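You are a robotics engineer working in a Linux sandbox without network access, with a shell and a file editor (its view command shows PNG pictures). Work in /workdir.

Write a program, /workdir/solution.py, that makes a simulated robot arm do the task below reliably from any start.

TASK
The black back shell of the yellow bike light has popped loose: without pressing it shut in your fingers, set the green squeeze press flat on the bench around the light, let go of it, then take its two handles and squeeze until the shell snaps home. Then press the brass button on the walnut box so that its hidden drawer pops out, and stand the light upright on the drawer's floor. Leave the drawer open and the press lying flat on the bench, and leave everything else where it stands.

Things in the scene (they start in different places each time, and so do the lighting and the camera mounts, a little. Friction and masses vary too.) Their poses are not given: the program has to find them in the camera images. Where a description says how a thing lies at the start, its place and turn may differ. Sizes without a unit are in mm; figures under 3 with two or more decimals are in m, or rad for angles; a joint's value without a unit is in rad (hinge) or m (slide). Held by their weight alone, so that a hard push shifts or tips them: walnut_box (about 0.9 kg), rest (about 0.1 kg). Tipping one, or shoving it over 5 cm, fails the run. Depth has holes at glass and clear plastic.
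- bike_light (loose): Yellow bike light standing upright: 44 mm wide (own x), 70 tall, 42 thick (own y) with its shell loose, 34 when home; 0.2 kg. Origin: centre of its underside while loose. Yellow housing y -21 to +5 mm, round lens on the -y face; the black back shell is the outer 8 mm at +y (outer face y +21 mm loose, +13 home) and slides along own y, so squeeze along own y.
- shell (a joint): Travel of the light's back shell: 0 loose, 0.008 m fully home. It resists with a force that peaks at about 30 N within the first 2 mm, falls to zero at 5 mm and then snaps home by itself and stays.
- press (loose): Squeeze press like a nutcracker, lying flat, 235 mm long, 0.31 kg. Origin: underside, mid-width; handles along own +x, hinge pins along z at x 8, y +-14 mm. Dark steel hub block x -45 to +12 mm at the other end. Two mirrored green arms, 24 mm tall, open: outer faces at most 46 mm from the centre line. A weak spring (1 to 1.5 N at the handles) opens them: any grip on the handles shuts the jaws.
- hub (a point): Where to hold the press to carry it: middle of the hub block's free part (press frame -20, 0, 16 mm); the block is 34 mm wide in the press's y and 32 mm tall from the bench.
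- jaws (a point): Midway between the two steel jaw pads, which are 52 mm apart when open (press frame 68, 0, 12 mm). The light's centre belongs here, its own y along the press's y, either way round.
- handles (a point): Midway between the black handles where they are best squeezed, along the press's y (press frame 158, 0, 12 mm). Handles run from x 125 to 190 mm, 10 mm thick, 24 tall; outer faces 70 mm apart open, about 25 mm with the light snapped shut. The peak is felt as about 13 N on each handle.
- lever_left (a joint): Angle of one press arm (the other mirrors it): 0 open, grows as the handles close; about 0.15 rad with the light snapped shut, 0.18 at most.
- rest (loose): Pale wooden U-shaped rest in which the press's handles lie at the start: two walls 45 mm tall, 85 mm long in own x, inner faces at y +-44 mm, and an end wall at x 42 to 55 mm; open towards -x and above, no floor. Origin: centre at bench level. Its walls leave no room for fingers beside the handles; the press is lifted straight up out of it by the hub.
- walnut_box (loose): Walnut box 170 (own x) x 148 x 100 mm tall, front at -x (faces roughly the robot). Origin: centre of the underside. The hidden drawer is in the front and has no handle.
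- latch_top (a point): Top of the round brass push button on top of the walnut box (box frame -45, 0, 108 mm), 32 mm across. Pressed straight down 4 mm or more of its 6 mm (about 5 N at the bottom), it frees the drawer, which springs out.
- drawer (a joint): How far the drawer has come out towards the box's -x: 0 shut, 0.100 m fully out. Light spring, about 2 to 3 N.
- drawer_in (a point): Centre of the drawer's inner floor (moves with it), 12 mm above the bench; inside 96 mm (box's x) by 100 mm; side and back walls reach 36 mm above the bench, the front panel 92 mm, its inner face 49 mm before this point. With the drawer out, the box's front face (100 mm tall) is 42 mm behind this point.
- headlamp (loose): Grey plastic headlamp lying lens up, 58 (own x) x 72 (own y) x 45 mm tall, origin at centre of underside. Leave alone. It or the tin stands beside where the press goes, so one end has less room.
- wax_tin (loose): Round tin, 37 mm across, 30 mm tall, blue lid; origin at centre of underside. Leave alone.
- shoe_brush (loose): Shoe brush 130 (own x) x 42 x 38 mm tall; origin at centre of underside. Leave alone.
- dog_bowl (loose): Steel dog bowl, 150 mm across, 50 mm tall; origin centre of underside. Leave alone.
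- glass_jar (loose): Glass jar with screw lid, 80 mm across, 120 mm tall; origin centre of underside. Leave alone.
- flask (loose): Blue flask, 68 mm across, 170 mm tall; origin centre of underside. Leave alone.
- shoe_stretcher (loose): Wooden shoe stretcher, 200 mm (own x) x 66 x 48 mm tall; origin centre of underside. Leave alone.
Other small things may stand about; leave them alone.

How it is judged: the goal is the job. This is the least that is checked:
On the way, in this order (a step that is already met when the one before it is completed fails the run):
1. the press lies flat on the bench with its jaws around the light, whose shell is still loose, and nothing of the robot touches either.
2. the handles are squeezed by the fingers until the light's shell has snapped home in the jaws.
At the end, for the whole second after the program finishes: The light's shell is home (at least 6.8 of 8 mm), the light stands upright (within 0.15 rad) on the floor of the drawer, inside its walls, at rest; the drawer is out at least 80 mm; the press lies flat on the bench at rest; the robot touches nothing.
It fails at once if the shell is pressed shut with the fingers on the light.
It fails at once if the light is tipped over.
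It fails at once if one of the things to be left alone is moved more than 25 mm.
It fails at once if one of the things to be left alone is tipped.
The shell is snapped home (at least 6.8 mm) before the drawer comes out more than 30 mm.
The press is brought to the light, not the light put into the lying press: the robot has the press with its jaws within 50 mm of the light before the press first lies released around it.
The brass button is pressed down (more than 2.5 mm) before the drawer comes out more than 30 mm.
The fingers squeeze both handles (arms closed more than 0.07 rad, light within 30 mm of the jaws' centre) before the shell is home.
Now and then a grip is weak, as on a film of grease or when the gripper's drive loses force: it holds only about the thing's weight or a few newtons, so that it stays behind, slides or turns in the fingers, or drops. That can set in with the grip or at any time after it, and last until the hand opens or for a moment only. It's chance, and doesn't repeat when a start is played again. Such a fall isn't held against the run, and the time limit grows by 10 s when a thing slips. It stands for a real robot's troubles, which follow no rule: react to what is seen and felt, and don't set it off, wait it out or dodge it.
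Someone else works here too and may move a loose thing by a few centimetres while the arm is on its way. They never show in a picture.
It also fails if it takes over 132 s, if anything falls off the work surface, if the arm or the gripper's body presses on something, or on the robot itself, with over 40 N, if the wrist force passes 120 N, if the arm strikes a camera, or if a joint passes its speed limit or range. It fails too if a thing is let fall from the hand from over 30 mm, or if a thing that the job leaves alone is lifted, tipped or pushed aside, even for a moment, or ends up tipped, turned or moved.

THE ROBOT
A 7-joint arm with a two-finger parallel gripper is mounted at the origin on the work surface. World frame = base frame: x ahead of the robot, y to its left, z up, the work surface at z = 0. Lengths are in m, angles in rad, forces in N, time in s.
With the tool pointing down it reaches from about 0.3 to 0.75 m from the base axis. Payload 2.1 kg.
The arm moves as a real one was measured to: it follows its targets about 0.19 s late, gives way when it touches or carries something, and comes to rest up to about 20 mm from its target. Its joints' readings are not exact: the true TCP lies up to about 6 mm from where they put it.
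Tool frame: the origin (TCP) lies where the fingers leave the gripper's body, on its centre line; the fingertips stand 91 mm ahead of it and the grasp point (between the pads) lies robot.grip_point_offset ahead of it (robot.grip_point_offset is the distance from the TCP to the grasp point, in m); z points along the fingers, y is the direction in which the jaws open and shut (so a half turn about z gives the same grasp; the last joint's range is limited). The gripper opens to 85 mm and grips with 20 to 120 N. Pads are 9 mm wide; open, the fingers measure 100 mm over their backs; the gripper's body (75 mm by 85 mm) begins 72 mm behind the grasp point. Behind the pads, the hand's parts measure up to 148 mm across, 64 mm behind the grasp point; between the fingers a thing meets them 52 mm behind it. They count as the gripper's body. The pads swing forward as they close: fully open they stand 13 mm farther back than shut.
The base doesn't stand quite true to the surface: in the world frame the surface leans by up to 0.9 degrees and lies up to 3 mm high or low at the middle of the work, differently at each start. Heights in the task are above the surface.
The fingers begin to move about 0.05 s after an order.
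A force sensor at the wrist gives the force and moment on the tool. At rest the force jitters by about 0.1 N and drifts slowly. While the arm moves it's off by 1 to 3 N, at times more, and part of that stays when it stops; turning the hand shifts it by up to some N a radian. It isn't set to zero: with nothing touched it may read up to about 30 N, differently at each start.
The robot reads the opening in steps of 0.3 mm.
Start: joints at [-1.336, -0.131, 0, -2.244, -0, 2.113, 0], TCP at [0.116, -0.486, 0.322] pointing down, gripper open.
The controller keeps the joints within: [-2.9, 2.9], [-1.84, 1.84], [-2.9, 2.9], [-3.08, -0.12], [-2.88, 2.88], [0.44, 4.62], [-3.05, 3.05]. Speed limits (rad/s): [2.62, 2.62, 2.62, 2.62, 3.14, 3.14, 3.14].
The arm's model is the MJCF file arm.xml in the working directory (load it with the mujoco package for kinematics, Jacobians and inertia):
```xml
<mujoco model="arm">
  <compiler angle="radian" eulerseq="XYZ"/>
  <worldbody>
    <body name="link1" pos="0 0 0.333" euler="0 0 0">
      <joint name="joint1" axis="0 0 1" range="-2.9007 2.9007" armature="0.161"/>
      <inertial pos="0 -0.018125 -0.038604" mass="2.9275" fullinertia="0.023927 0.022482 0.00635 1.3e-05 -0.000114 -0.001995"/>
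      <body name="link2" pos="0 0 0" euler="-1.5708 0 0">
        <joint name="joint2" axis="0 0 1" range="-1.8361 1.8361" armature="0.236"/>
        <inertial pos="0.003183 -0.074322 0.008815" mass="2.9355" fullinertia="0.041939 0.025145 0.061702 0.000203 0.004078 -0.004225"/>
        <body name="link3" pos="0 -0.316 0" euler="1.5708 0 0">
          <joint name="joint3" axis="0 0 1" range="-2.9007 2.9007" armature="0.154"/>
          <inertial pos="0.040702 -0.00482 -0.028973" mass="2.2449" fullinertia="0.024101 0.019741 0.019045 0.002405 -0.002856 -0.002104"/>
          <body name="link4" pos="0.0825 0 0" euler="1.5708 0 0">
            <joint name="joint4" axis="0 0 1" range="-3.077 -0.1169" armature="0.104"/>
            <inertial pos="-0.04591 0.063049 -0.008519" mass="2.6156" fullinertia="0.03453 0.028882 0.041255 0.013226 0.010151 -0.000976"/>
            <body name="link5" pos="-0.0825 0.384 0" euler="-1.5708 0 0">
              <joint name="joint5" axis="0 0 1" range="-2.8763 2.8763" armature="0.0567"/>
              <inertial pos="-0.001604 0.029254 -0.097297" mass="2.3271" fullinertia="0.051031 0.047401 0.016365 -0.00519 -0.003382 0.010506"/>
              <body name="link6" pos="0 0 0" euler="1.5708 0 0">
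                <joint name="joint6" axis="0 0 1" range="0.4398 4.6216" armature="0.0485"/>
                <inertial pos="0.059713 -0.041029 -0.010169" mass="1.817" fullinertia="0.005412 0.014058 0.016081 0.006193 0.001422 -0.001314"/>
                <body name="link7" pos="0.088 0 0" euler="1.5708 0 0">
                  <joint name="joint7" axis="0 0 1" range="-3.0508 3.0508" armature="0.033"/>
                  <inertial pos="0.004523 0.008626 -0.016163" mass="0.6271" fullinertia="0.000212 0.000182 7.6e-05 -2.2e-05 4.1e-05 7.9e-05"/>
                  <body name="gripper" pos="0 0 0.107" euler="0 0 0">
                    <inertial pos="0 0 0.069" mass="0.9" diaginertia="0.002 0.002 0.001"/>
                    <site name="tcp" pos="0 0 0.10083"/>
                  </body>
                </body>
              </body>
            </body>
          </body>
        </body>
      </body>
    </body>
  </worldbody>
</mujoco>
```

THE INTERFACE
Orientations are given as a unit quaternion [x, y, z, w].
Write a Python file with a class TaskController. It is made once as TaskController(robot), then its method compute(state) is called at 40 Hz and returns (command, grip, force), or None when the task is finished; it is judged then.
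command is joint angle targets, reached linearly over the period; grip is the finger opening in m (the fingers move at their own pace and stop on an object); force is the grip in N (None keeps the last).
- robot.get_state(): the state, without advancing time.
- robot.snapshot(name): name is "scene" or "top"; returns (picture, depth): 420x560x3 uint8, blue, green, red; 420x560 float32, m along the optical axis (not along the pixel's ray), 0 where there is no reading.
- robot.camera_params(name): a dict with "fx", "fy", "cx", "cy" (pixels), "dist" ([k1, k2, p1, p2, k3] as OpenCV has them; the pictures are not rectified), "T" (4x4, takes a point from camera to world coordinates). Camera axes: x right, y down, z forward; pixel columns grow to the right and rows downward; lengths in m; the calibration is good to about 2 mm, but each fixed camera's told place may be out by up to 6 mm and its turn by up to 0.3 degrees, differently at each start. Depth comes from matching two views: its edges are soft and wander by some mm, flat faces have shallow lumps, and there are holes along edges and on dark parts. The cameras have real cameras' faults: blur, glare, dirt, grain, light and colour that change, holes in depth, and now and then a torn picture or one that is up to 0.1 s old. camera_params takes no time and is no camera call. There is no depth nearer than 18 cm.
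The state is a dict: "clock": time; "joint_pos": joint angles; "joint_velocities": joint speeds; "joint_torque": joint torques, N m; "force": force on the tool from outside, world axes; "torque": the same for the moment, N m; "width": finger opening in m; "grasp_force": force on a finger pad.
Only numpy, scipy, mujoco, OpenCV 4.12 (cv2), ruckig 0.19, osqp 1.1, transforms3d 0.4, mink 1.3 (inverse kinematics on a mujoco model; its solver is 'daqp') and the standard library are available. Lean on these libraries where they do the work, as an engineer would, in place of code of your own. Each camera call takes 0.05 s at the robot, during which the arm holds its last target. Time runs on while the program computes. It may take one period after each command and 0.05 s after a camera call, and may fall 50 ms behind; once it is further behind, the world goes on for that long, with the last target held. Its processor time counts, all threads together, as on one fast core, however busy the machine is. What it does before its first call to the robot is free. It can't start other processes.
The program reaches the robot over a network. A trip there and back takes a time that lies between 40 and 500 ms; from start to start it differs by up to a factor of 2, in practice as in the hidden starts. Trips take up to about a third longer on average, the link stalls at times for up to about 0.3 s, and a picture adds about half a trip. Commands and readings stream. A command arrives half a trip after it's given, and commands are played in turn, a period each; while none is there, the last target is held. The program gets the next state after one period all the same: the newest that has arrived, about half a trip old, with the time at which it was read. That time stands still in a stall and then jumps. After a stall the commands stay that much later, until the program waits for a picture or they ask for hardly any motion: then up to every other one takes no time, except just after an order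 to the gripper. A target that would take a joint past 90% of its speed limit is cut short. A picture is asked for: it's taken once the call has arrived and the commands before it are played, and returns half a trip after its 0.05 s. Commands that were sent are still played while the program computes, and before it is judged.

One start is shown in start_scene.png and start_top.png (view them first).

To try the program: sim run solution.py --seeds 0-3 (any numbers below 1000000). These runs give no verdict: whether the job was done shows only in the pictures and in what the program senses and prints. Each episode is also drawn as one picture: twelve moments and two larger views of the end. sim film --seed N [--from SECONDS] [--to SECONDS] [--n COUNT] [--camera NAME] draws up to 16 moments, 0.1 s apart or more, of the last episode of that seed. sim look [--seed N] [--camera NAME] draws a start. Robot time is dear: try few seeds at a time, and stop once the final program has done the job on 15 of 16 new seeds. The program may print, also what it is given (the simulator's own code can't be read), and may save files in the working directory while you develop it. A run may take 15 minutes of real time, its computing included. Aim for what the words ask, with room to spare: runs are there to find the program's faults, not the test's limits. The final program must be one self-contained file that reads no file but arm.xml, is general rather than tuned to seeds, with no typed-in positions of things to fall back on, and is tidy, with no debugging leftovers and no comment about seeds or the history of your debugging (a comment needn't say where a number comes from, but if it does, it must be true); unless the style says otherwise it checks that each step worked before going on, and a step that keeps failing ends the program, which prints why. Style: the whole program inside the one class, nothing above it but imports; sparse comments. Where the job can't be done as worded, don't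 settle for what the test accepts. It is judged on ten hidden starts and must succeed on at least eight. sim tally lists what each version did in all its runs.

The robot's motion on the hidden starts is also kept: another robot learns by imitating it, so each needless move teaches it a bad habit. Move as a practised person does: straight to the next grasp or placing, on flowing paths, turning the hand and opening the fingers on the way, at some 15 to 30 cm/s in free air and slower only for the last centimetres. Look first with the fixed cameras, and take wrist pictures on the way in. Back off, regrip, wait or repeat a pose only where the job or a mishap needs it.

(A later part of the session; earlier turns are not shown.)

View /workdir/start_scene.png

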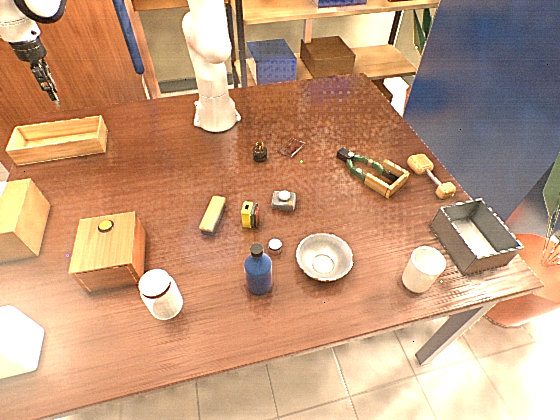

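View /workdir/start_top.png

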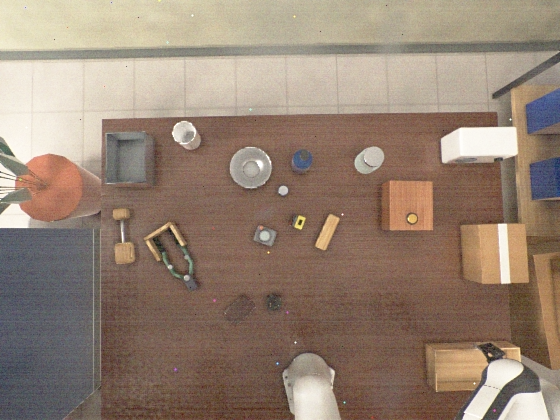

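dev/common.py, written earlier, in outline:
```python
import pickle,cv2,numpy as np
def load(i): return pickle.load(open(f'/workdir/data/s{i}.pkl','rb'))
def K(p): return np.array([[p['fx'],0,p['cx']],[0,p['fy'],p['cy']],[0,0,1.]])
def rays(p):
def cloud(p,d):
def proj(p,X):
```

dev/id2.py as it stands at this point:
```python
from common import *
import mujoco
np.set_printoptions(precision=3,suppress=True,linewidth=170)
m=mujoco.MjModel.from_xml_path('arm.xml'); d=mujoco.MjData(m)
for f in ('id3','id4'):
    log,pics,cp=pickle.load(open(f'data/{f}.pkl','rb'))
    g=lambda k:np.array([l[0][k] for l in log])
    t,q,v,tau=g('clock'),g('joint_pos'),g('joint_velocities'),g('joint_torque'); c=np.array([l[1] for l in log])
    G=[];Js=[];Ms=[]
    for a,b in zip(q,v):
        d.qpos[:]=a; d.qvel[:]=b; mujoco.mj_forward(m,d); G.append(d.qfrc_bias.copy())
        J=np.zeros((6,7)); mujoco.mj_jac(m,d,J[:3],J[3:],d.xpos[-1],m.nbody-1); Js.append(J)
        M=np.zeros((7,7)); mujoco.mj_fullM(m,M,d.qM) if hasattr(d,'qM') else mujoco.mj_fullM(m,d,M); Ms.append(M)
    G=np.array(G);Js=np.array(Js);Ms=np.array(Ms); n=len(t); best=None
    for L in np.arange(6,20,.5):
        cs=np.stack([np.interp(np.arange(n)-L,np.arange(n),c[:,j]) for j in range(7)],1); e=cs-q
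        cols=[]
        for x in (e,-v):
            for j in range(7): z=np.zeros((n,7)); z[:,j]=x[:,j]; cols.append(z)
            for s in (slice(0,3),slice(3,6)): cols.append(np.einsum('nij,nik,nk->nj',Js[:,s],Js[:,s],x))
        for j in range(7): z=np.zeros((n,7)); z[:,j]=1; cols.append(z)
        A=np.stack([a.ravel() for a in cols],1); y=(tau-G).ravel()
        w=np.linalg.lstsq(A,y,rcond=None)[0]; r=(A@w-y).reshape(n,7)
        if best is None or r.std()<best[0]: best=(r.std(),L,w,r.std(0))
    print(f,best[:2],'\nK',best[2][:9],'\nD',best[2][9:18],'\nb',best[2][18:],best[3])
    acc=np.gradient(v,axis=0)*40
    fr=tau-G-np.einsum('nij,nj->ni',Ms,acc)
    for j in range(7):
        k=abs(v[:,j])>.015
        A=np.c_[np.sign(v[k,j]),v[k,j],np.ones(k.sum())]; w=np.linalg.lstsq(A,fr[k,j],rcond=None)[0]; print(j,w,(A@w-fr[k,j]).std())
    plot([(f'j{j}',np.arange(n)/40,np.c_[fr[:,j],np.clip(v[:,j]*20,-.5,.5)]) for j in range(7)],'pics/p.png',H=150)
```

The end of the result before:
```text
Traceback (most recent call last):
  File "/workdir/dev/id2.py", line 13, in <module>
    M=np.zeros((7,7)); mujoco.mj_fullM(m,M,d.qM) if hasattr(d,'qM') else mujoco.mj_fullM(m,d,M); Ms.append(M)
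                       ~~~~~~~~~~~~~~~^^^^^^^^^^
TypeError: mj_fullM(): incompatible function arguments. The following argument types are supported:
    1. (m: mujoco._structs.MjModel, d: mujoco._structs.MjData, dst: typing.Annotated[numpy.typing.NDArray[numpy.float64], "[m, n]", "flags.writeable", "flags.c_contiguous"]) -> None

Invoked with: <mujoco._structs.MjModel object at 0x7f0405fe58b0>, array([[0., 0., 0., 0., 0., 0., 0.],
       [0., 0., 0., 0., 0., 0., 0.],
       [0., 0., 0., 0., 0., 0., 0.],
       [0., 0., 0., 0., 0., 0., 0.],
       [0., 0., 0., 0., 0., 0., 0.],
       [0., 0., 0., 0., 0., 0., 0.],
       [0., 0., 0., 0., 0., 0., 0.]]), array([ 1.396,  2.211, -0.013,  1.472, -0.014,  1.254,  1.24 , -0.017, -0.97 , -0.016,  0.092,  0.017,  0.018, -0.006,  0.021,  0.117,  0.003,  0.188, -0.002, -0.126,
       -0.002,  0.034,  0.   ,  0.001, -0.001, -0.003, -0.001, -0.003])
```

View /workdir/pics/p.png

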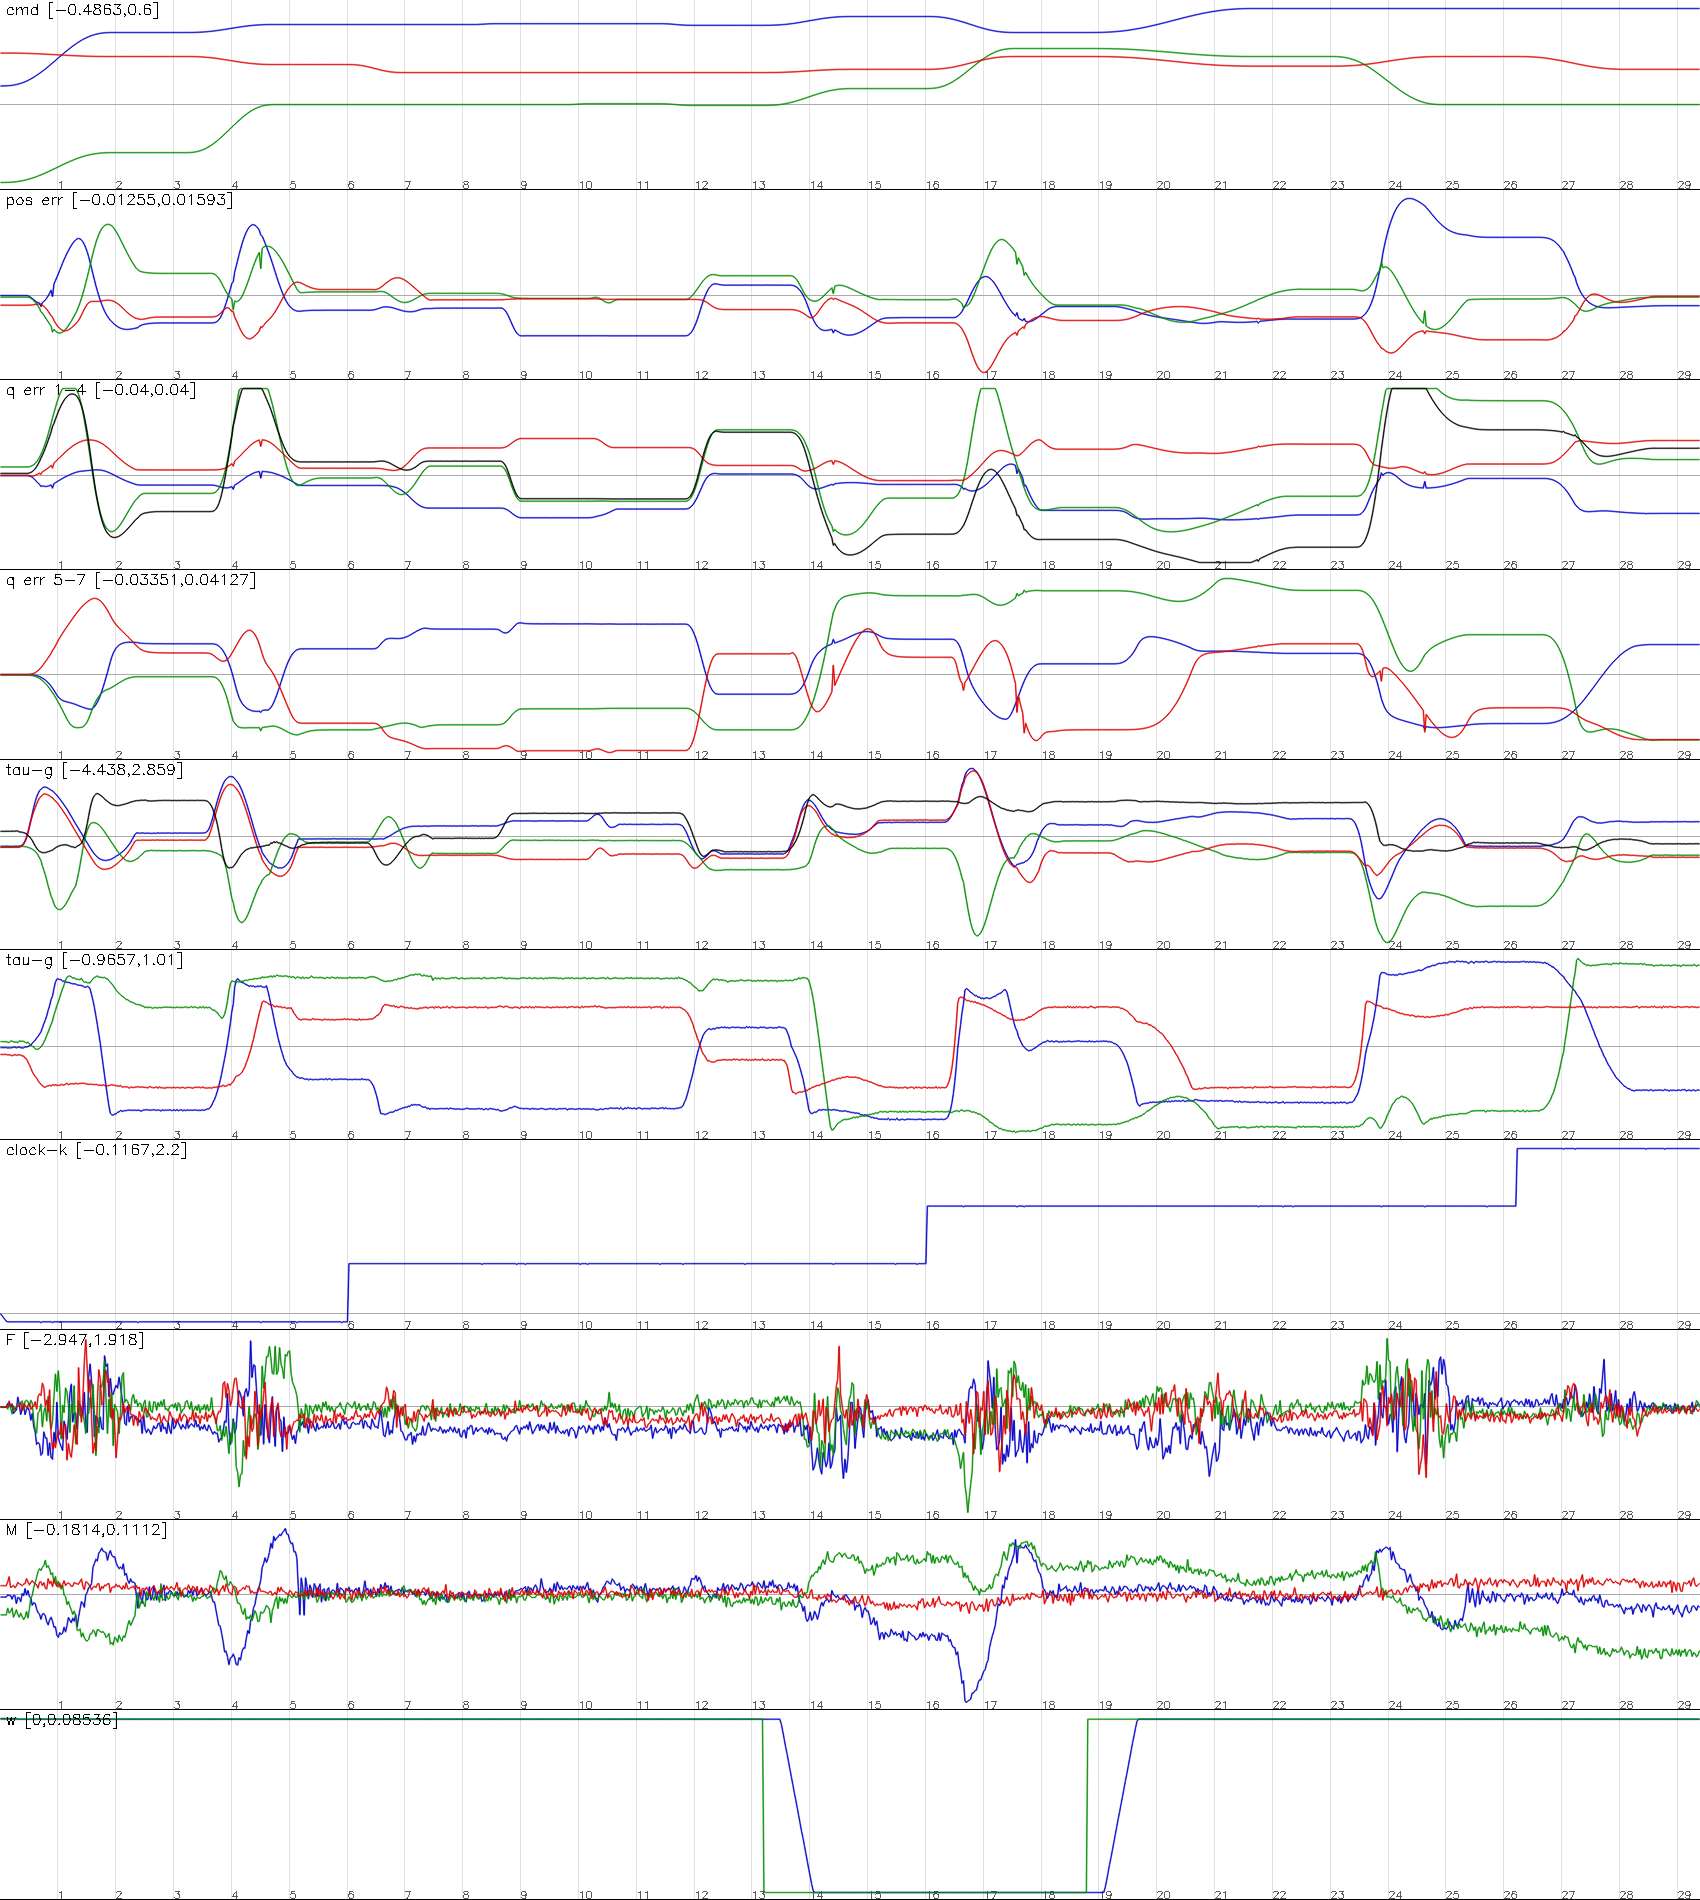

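```bash
cd /workdir; sed -i "s/mujoco.mj_fullM(m,M,d.qM) if hasattr(d,'qM') else //" dev/id2.py; python dev/id2.py
```

```text
id3 (np.float64(0.09714152830617137), np.float64(13.0)) 
K [ 49.542  29.53   44.244  24.223  35.864  25.873  11.204 387.755  13.361] 
D [ 6.022  6.602  5.076  5.495  3.309  2.031  1.068 34.776  1.786] 
b [-0.214 -0.179 -0.145 -0.175 -0.003 -0.032 -0.089] [0.146 0.1   0.152 0.101 0.021 0.024 0.022]
0 [ 0.747 -0.754 -0.032] 0.16887317719248573
1 [ 1.04   0.718 -1.508] 0.19970025951685902
2 [ 0.653 -1.353 -0.168] 0.1798133701434942
3 [0.915 0.04  0.507] 0.09726532374076603
4 [0.72  0.014 0.048] 0.08992809270730363
5 [0.83  0.086 0.002] 0.06396145662566724
6 [ 0.452 -0.055  0.006] 0.018730503131080305
id4 (np.float64(0.0640190495816781), np.float64(17.5)) 
K [ 34.839  29.074  53.63   25.005  35.114  24.695   9.381 403.502  15.602] 
D [ 4.598  6.786  5.387  5.703  3.515  1.968  0.989 37.792  2.06 ] 
b [ 0.117  0.192  0.064  0.03   0.005 -0.002 -0.082] [0.1   0.049 0.106 0.062 0.02  0.016 0.027]
0 [ 0.701 -0.392  0.129] 0.15328411574536957
1 [ 1.088  0.416 -1.154] 0.20638047464795045
2 [ 0.678 -0.117 -0.082] 0.17059629193058967
3 [0.942 0.02  0.732] 0.07648486270853795
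4 [ 0.725 -0.016  0.06 ] 0.08689670437894237
5 [0.825 0.104 0.049] 0.0675470832450854
6 [ 0.452 -0.056  0.006] 0.01821339121148582
```

View /workdir/pics/p.png

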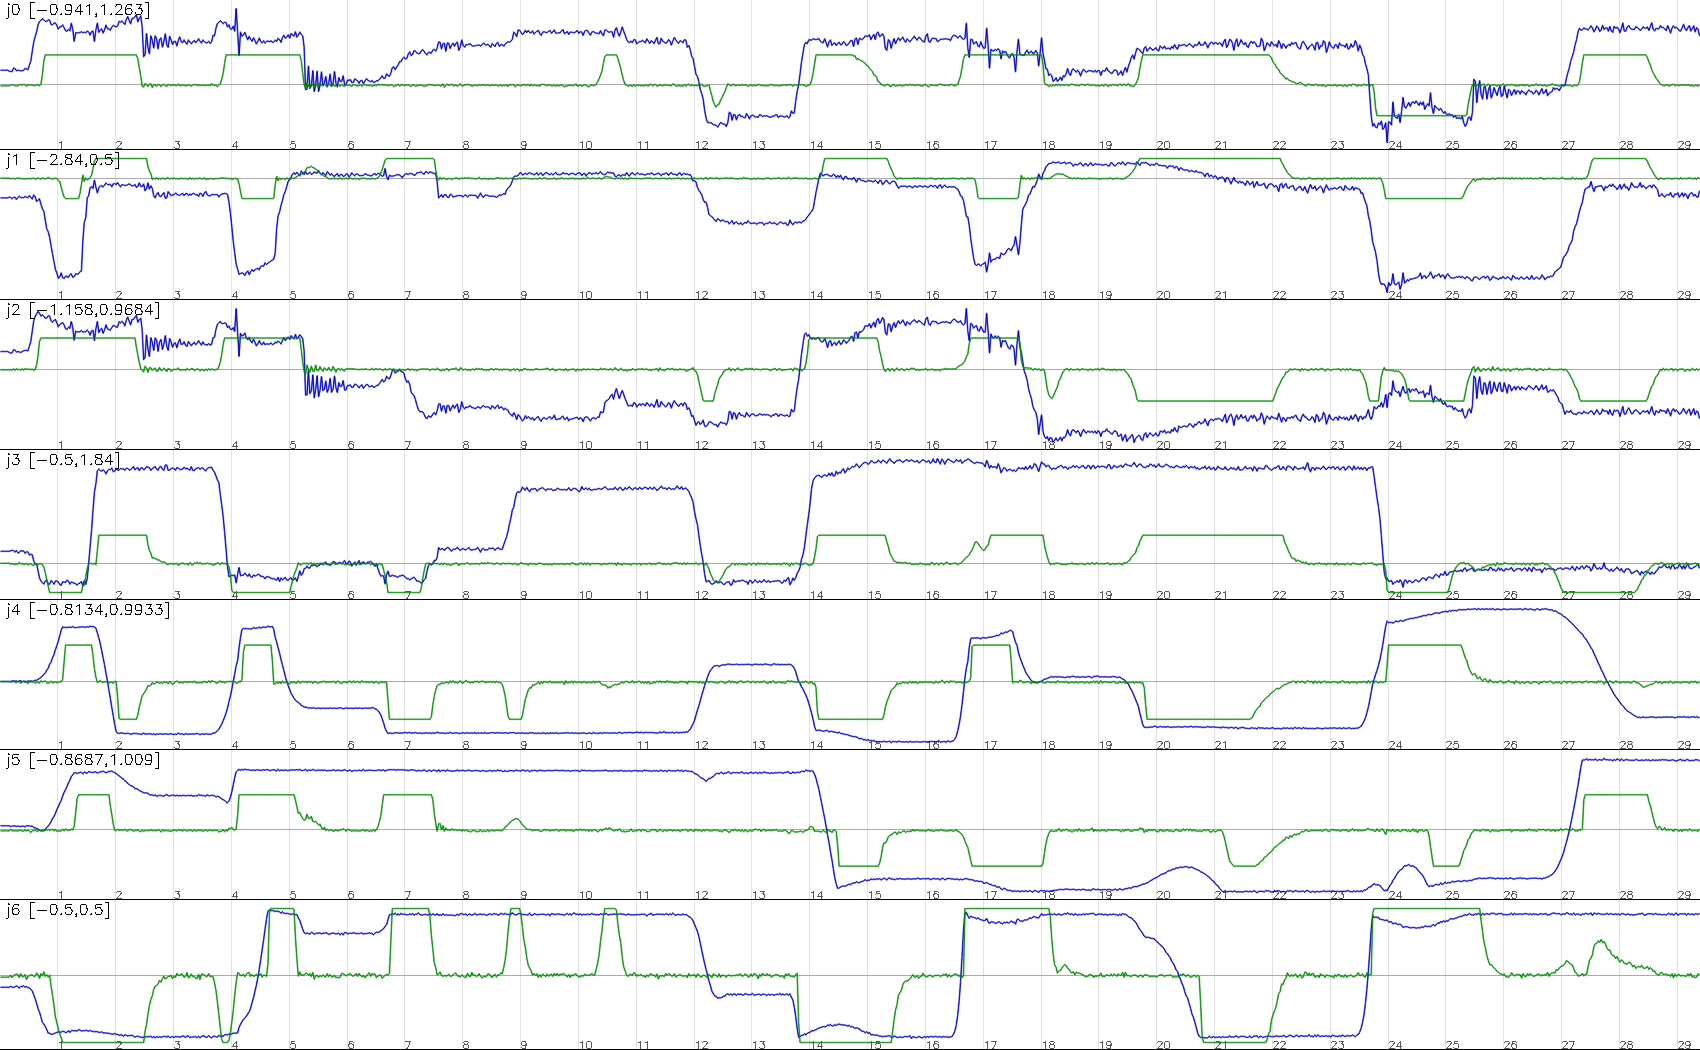

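```bash
cd /workdir; cat > dev/id3.py <<'E'
from common import *
import mujoco
np.set_printoptions(precision=3,suppress=True,linewidth=170)
m=mujoco.MjModel.from_xml_path('arm.xml'); d=mujoco.MjData(m)
Kq=np.diag([40,30,50,25,35,25,10.]);Dq=np.diag([4,6,5,5,3,2,1.]);Kx=np.diag([400]*3+[15]*3);Dx=np.diag([37]*3+[2]*3)
for f in ('id3','id4'):
    log,pics,cp=pickle.load(open(f'data/{f}.pkl','rb'))
    g=lambda k:np.array([l[0][k] for l in log])
    t,q,v,tau=g('clock'),g('joint_pos'),g('joint_velocities'),g('joint_torque'); c=np.array([l[1] for l in log]); n=len(t)
    for off in (-.05,0,.05,.1):
      G=[];Js=[];Ms=[];Y=[]
      for a,b in zip(q,v):
        d.qpos[:]=a; d.qvel[:]=b; mujoco.mj_forward(m,d); G.append(d.qfrc_bias.copy()); R=d.xmat[-1].reshape(3,3)
        J=np.zeros((6,7)); mujoco.mj_jac(m,d,J[:3],J[3:],d.xpos[-1]+R[:,2]*off,m.nbody-1); Js.append(J)
        M=np.zeros((7,7)); mujoco.mj_fullM(m,d,M); Ms.append(M)
        Y.append(np.stack([J[2]*9.81]+[J[3:].T@np.cross(R[:,k],[0,0,9.81]) for k in range(2)],1))
      G,Js,Ms,Y=map(np.array,(G,Js,Ms,Y)); Kk=Kq+Js.transpose(0,2,1)@Kx@Js; Dd=Dq+Js.transpose(0,2,1)@Dx@Js
      best=None
      for L in np.arange(10,20,.25):
        cs=np.stack([np.interp(np.arange(n)-L,np.arange(n),c[:,j]) for j in range(7)],1)
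        u=np.einsum('nij,nj->ni',Kk,cs-q)-np.einsum('nij,nj->ni',Dd,v); r=tau-G-u
        s=np.median(abs(r-np.median(r,0)))
        s=r.std(0).mean()
        if best is None or s<best[0]: best=(s,L,u,np.median(r,0))
      print(f,off,best[:2],best[3])
      if off==0:
        acc=np.gradient(v,axis=0)*40; fr=best[2]-np.einsum('nij,nj->ni',Ms,acc)
        k=(abs(v)>.01)&(abs(v).max(1)<.5)[:,None]
        A=np.concatenate([np.sign(v)[:,:,None]*np.eye(7),Y],2)
        w=np.linalg.lstsq(A[k],fr[k],rcond=None)[0]; r=np.where(k,A@w-fr,np.nan); print('   fit',w,np.nanmean(r,0),np.nanstd(r,0))
E
python dev/id3.py
cat > dev/v3.py <<'E'
from common import *
out=[]
for i in (1,3,5,7,9,10):
    d=load(i); row=[]
    for cam in ('top','scene'):
        p=d[cam+'_p']; im=np.mean([a[0] for a in d[cam]],0).astype(np.uint8)
        P=cloud(d['top_p'],d['top'][0][1]); t=d['top'][0][0].astype(int)
        k=(abs(P[...,2]-.068)<.015)&(t[...,1]-t[...,0]>50)&(t[...,2]-t[...,1]<35)&(abs(P[...,1])<.2)&(abs(P[...,0]-.55)<.2)
        c=np.median(P[k],0); c[2]=.045; u,v=proj(p,c)[0].astype(int)
        row.append(cv2.resize(im[v-22:v+22,u-22:u+22],None,fx=7,fy=7,interpolation=cv2.INTER_CUBIC))
    out.append(np.vstack(row))
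cv2.imwrite('pics/z.png',np.hstack(out))
E
python dev/v3.py
```

View /workdir/pics/z.png

```text
id3 -0.05 (np.float64(0.13044947322228342), np.float64(13.0)) [-0.209 -0.153 -0.189 -0.164 -0.002  0.001 -0.085]
id3 0 (np.float64(0.09505443109861818), np.float64(13.0)) [-0.142 -0.148 -0.133 -0.235 -0.006 -0.048 -0.085]
   fit [ 0.806  1.005  0.701  1.001  0.672  0.849  0.431  0.254 -0.028  0.012] [-0.016  0.199  0.311  0.169 -0.07  -0.03  -0.092] [0.142 0.227 0.188 0.115 0.048 0.035 0.026]
id3 0.05 (np.float64(0.13298027076489297), np.float64(13.0)) [-0.055 -0.14  -0.045 -0.311 -0.008 -0.106 -0.085]
id3 0.1 (np.float64(0.20230325460931978), np.float64(13.0)) [ 0.013 -0.088  0.038 -0.399  0.003 -0.165 -0.085]
id4 -0.05 (np.float64(0.12396086248775205), np.float64(17.5)) [-0.028  0.139 -0.038  0.088  0.013  0.048 -0.086]
id4 0 (np.float64(0.08454092497832401), np.float64(17.5)) [ 0.055  0.16   0.032  0.018  0.005 -0.001 -0.086]
   fit [ 0.9    1.028  0.826  1.035  0.685  0.856  0.445  0.255 -0.029  0.012] [-0.017  0.193  0.221  0.173 -0.069 -0.038 -0.086] [0.18  0.222 0.145 0.111 0.051 0.035 0.017]
id4 0.05 (np.float64(0.12344124233989895), np.float64(17.75)) [ 0.145  0.196  0.111 -0.056  0.004 -0.054 -0.087]
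id4 0.1 (np.float64(0.1913392211196913), np.float64(17.75)) [ 0.217  0.255  0.185 -0.131  0.016 -0.109 -0.087]
```

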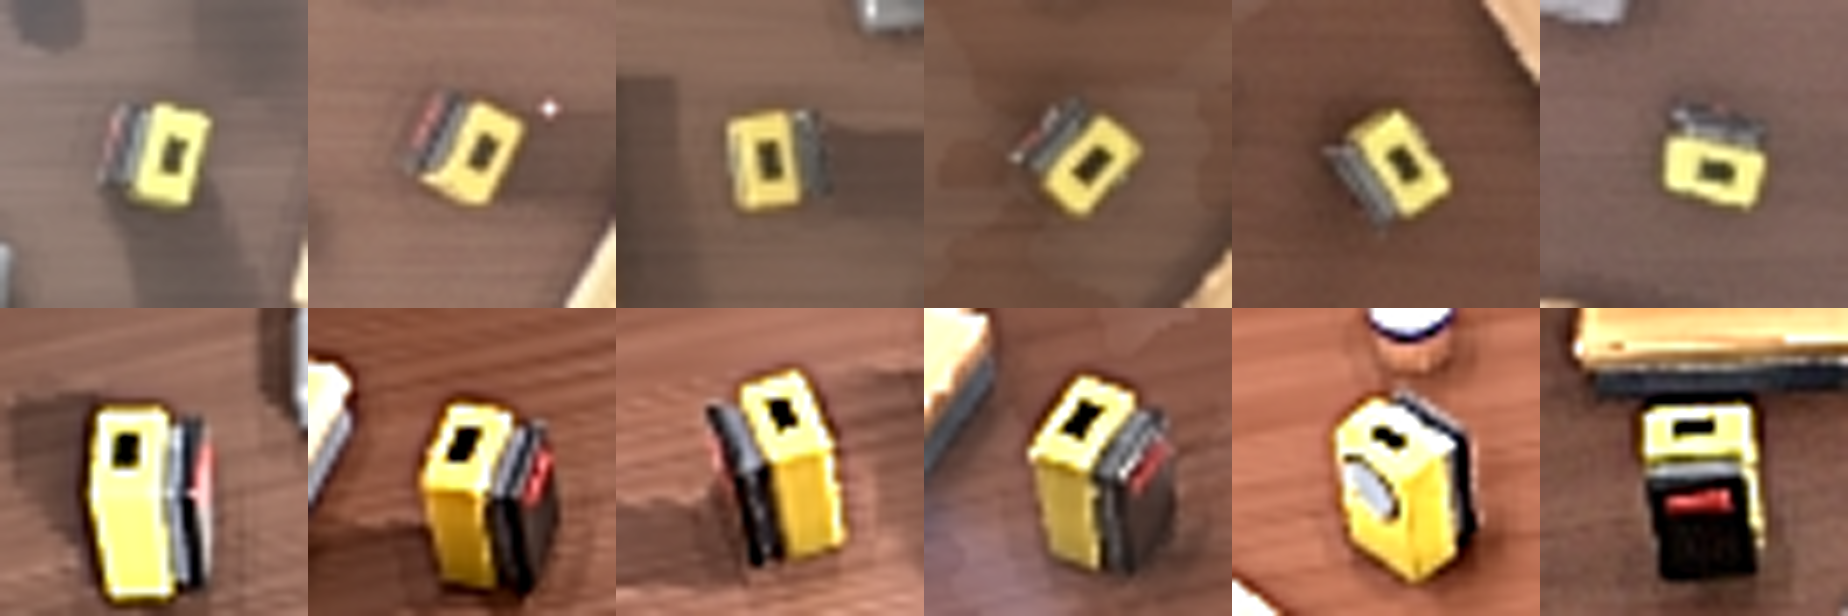

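```bash
cd /workdir; cat > dev/v4.py <<'E'
from common import *
from scipy.optimize import minimize
def ortho(d,cam,pose,z,res=.0005):
    p=d[cam+'_p']; im=np.mean([a[0] for a in d[cam]],0).astype(np.float32)
    x,y=np.meshgrid(np.arange(-.07,.23,res),np.arange(-.07,.07,res)); c,s=np.cos(pose[2]),np.sin(pose[2])
    uv=proj(p,np.stack([pose[0]+c*x-s*y,pose[1]+s*x+c*y,x*0+z],-1)).reshape(*x.shape,2).astype(np.float32)
    return cv2.remap(im,uv,None,cv2.INTER_CUBIC)
def gr(o): return np.clip(o[...,1]-o[...,2],0,None)
L=[];S=[]
for i in (0,1,2,3,4,5,7,9,10,12,13):
    d=load(i); P=cloud(d['top_p'],d['top'][0][1]); t=cv2.blur(np.mean([a[0] for a in d['top']],0),(2,2))
    k=(abs(P[...,2]-.015)<.03)&(t[...,1]-t[...,2]>12)&(t[...,1]-t[...,0]>3)&(abs(P[...,1])<.5)&(abs(P[...,0]-.5)<.2)
    c=np.median(P[k],0); Q=P[k]; Q=Q[np.linalg.norm(Q-c,axis=1)<.08][:,:2]; c=Q.mean(0); a=np.linalg.svd(Q-c)[2][0]; a*=np.sign(a[0])
    pose=np.r_[c-a*.065,np.arctan2(a[1],a[0])]
    f=lambda w:(lambda o:np.mean((o[1:]-o[1:][::-1])**2))(ortho(d,'top',pose+[-a[1]*w[0],a[0]*w[0],w[1]*10],.024,.002))
    w=minimize(f,[0,0],method='Nelder-Mead',options=dict(initial_simplex=[[0,0],[.003,0],[0,.003]],xatol=1e-4)).x; pose+=[-a[1]*w[0],a[0]*w[0],w[1]*10]
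    o=ortho(d,'top',pose,.024)
    if L:
        r=cv2.matchTemplate(o[:,:330],L[0][:,30:280],cv2.TM_CCOEFF_NORMED)[0]; sh=(r.argmax()-30)*.0005
        pose[:2]+=sh*np.array([np.cos(pose[2]),np.sin(pose[2])]); o=ortho(d,'top',pose,.024)
    L.append(o); print(i,pose)
    S.append(ortho(d,'scene',pose,.024))
A=np.mean(L,0); A=cv2.resize(A,None,fx=3,fy=3); A=np.clip((A-cv2.GaussianBlur(A,(0,0),12))*.8+A*1.4-30,0,255).astype(np.uint8)
for x in range(-60,230,20): cv2.putText(A,str(x),((x+70)*6-8,15),0,.5,(255,255,255)); A[20::12,(x+70)*6]=255
for y in range(-60,70,10): cv2.putText(A,str(y),(0,(y+70)*6+4),0,.5,(255,255,255)); A[(y+70)*6,30::12]=255
cv2.imwrite('pics/z.png',np.vstack([A,np.hstack(S[1:4]),np.hstack(S[5:8])]))
E
python dev/v4.py
```

View /workdir/pics/z.png

```text
0 [ 0.4580444  -0.33118492 -1.22284289]
1 [ 0.359877   -0.34260952 -2.28192474]
2 [ 0.467576   -0.22623873 -1.0194188 ]
3 [ 0.44498571 -0.29764953 -2.13391046]
4 [0.39702915 0.25039254 0.94983939]
5 [0.50461554 0.20975914 0.98957017]
7 [ 0.38083702 -0.23934894 -1.72652863]
9 [0.45791838 0.33328779 1.63875931]
10 [0.47477009 0.27331041 0.97061863]
12 [ 0.36023104  0.36159291 -1.07352046]
13 [ 0.48200778 -0.1967204  -1.590289  ]
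[ WARN:0@7.163] global loadsave.cpp:1063 imwrite_ Unsupported depth image for selected encoder is fallbacked to CV_8U.
```

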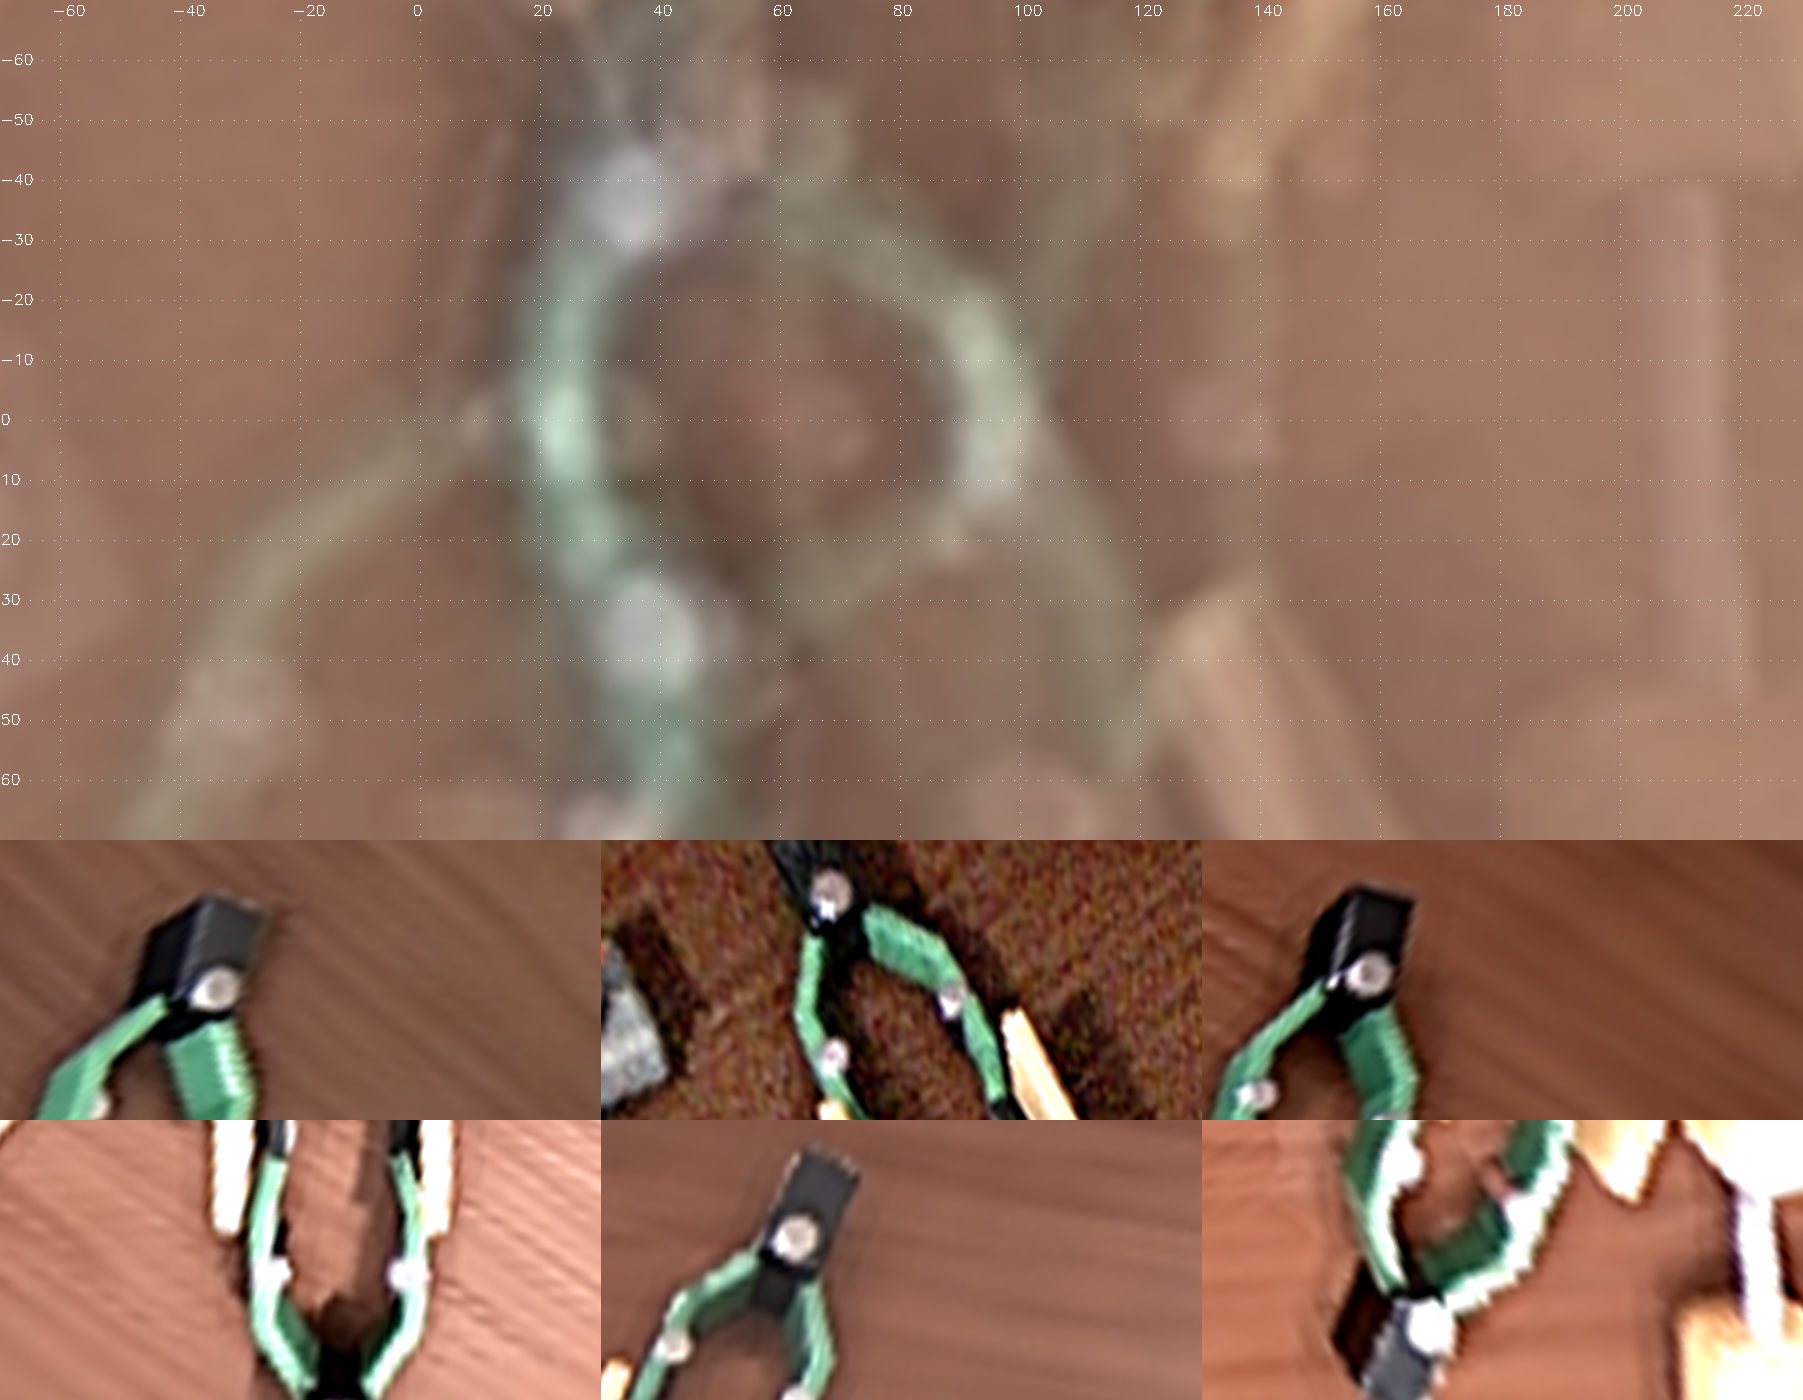

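```bash
cd /workdir; cat > dev/t.py <<'E'
from common import *
import mujoco,time
print(mujoco.__version__, mujoco.mj_multiRay.__doc__[:1500])
g=''.join(f'<geom type="box" size=".02 .005 .012" pos="{.03*(i//2)} {.04*(-1)**i} .012"/>' for i in range(16))
m=mujoco.MjModel.from_xml_string(f'<mujoco><worldbody><body mocap="true">{g}</body></worldbody></mujoco>'); d=mujoco.MjData(m); mujoco.mj_forward(m,d)
x,y=np.meshgrid(np.linspace(-.05,.25,180),np.linspace(-.08,.08,110)); o=np.array([.5,.1,1.]); v=np.stack([x,y,x*0],-1).reshape(-1,3)-o; n=len(v)
gid=np.zeros(n,np.int32); dist=np.zeros(n); nr=np.zeros(3*n)
for i in range(3):
    t=time.time(); mujoco.mj_multiRay(m,d,o,v.ravel(),None,1,-1,gid,dist,nr,n,10); print(time.time()-t,(gid>=0).sum())
m=mujoco.MjModel.from_xml_path('arm.xml'); d=mujoco.MjData(m)
im=np.zeros((400,1200,3),np.uint8)
for f in ('id3','id4'):
  log,pics,cp=pickle.load(open(f'data/{f}.pkl','rb'))
  for st,p in pics:
    d.qpos[:]=st['joint_pos']; mujoco.mj_forward(m,d)
    for c in p:
        P=(cloud(cp[c],p[c][1])-d.site_xpos[0])@d.site_xmat[0].reshape(3,3); k=(abs(P[...,:2]).max(-1)<.19)&(P[...,2]<.1)&(P[...,2]>-.16)&(p[c][1]>0)
        Q=(P[k]*1000+200).astype(int)
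        for j,(a,b) in enumerate(((0,1),(0,2),(1,2))): im[Q[:,b],Q[:,a]+400*j]=p[c][0][k]//2+120
im[::50,::3]=(0,120,0); im[::3,::50]=(0,120,0)
cv2.imwrite('pics/z.png',np.vstack([im,np.hstack([cv2.resize(p['scene'][0][80:200,200:320],(400,400),interpolation=cv2.INTER_CUBIC) for s,p in pics])]))
E
python dev/t.py
```

View /workdir/pics/z.png

```text
3.10.0 mj_multiRay(m: mujoco._structs.MjModel, d: mujoco._structs.MjData, pnt: typing.Annotated[numpy.typing.NDArray[numpy.float64], "[3, 1]"], vec: typing.Annotated[numpy.typing.NDArray[numpy.float64], "[m, 1]"], geomgroup: typing.Annotated[numpy.typing.NDArray[numpy.uint8], "[6, 1]"] | None, flg_static: bool, bodyexclude: typing.SupportsInt | typing.SupportsIndex, geomid: typing.Annotated[numpy.typing.NDArray[numpy.int32], "[m, 1]", "flags.writeable"], dist: typing.Annotated[numpy.typing.NDArray[numpy.float64], "[m, 1]", "flags.writeable"], normal: typing.Annotated[numpy.typing.NDArray[numpy.float64], "[m, 1]", "flags.writeable"] | None, nray: typing.SupportsInt | typing.SupportsIndex, cutoff: typing.SupportsFloat | typing.SupportsIndex) -> None

Intersect multiple rays emanating from a single point, compute normals if given. Similar semantics to mj_ray, but vec, normal and dist are arrays. Geoms further than cutoff are ignored.

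0.0017409324645996094 2649
0.001523733139038086 2649
0.0015416145324707031 2649
```

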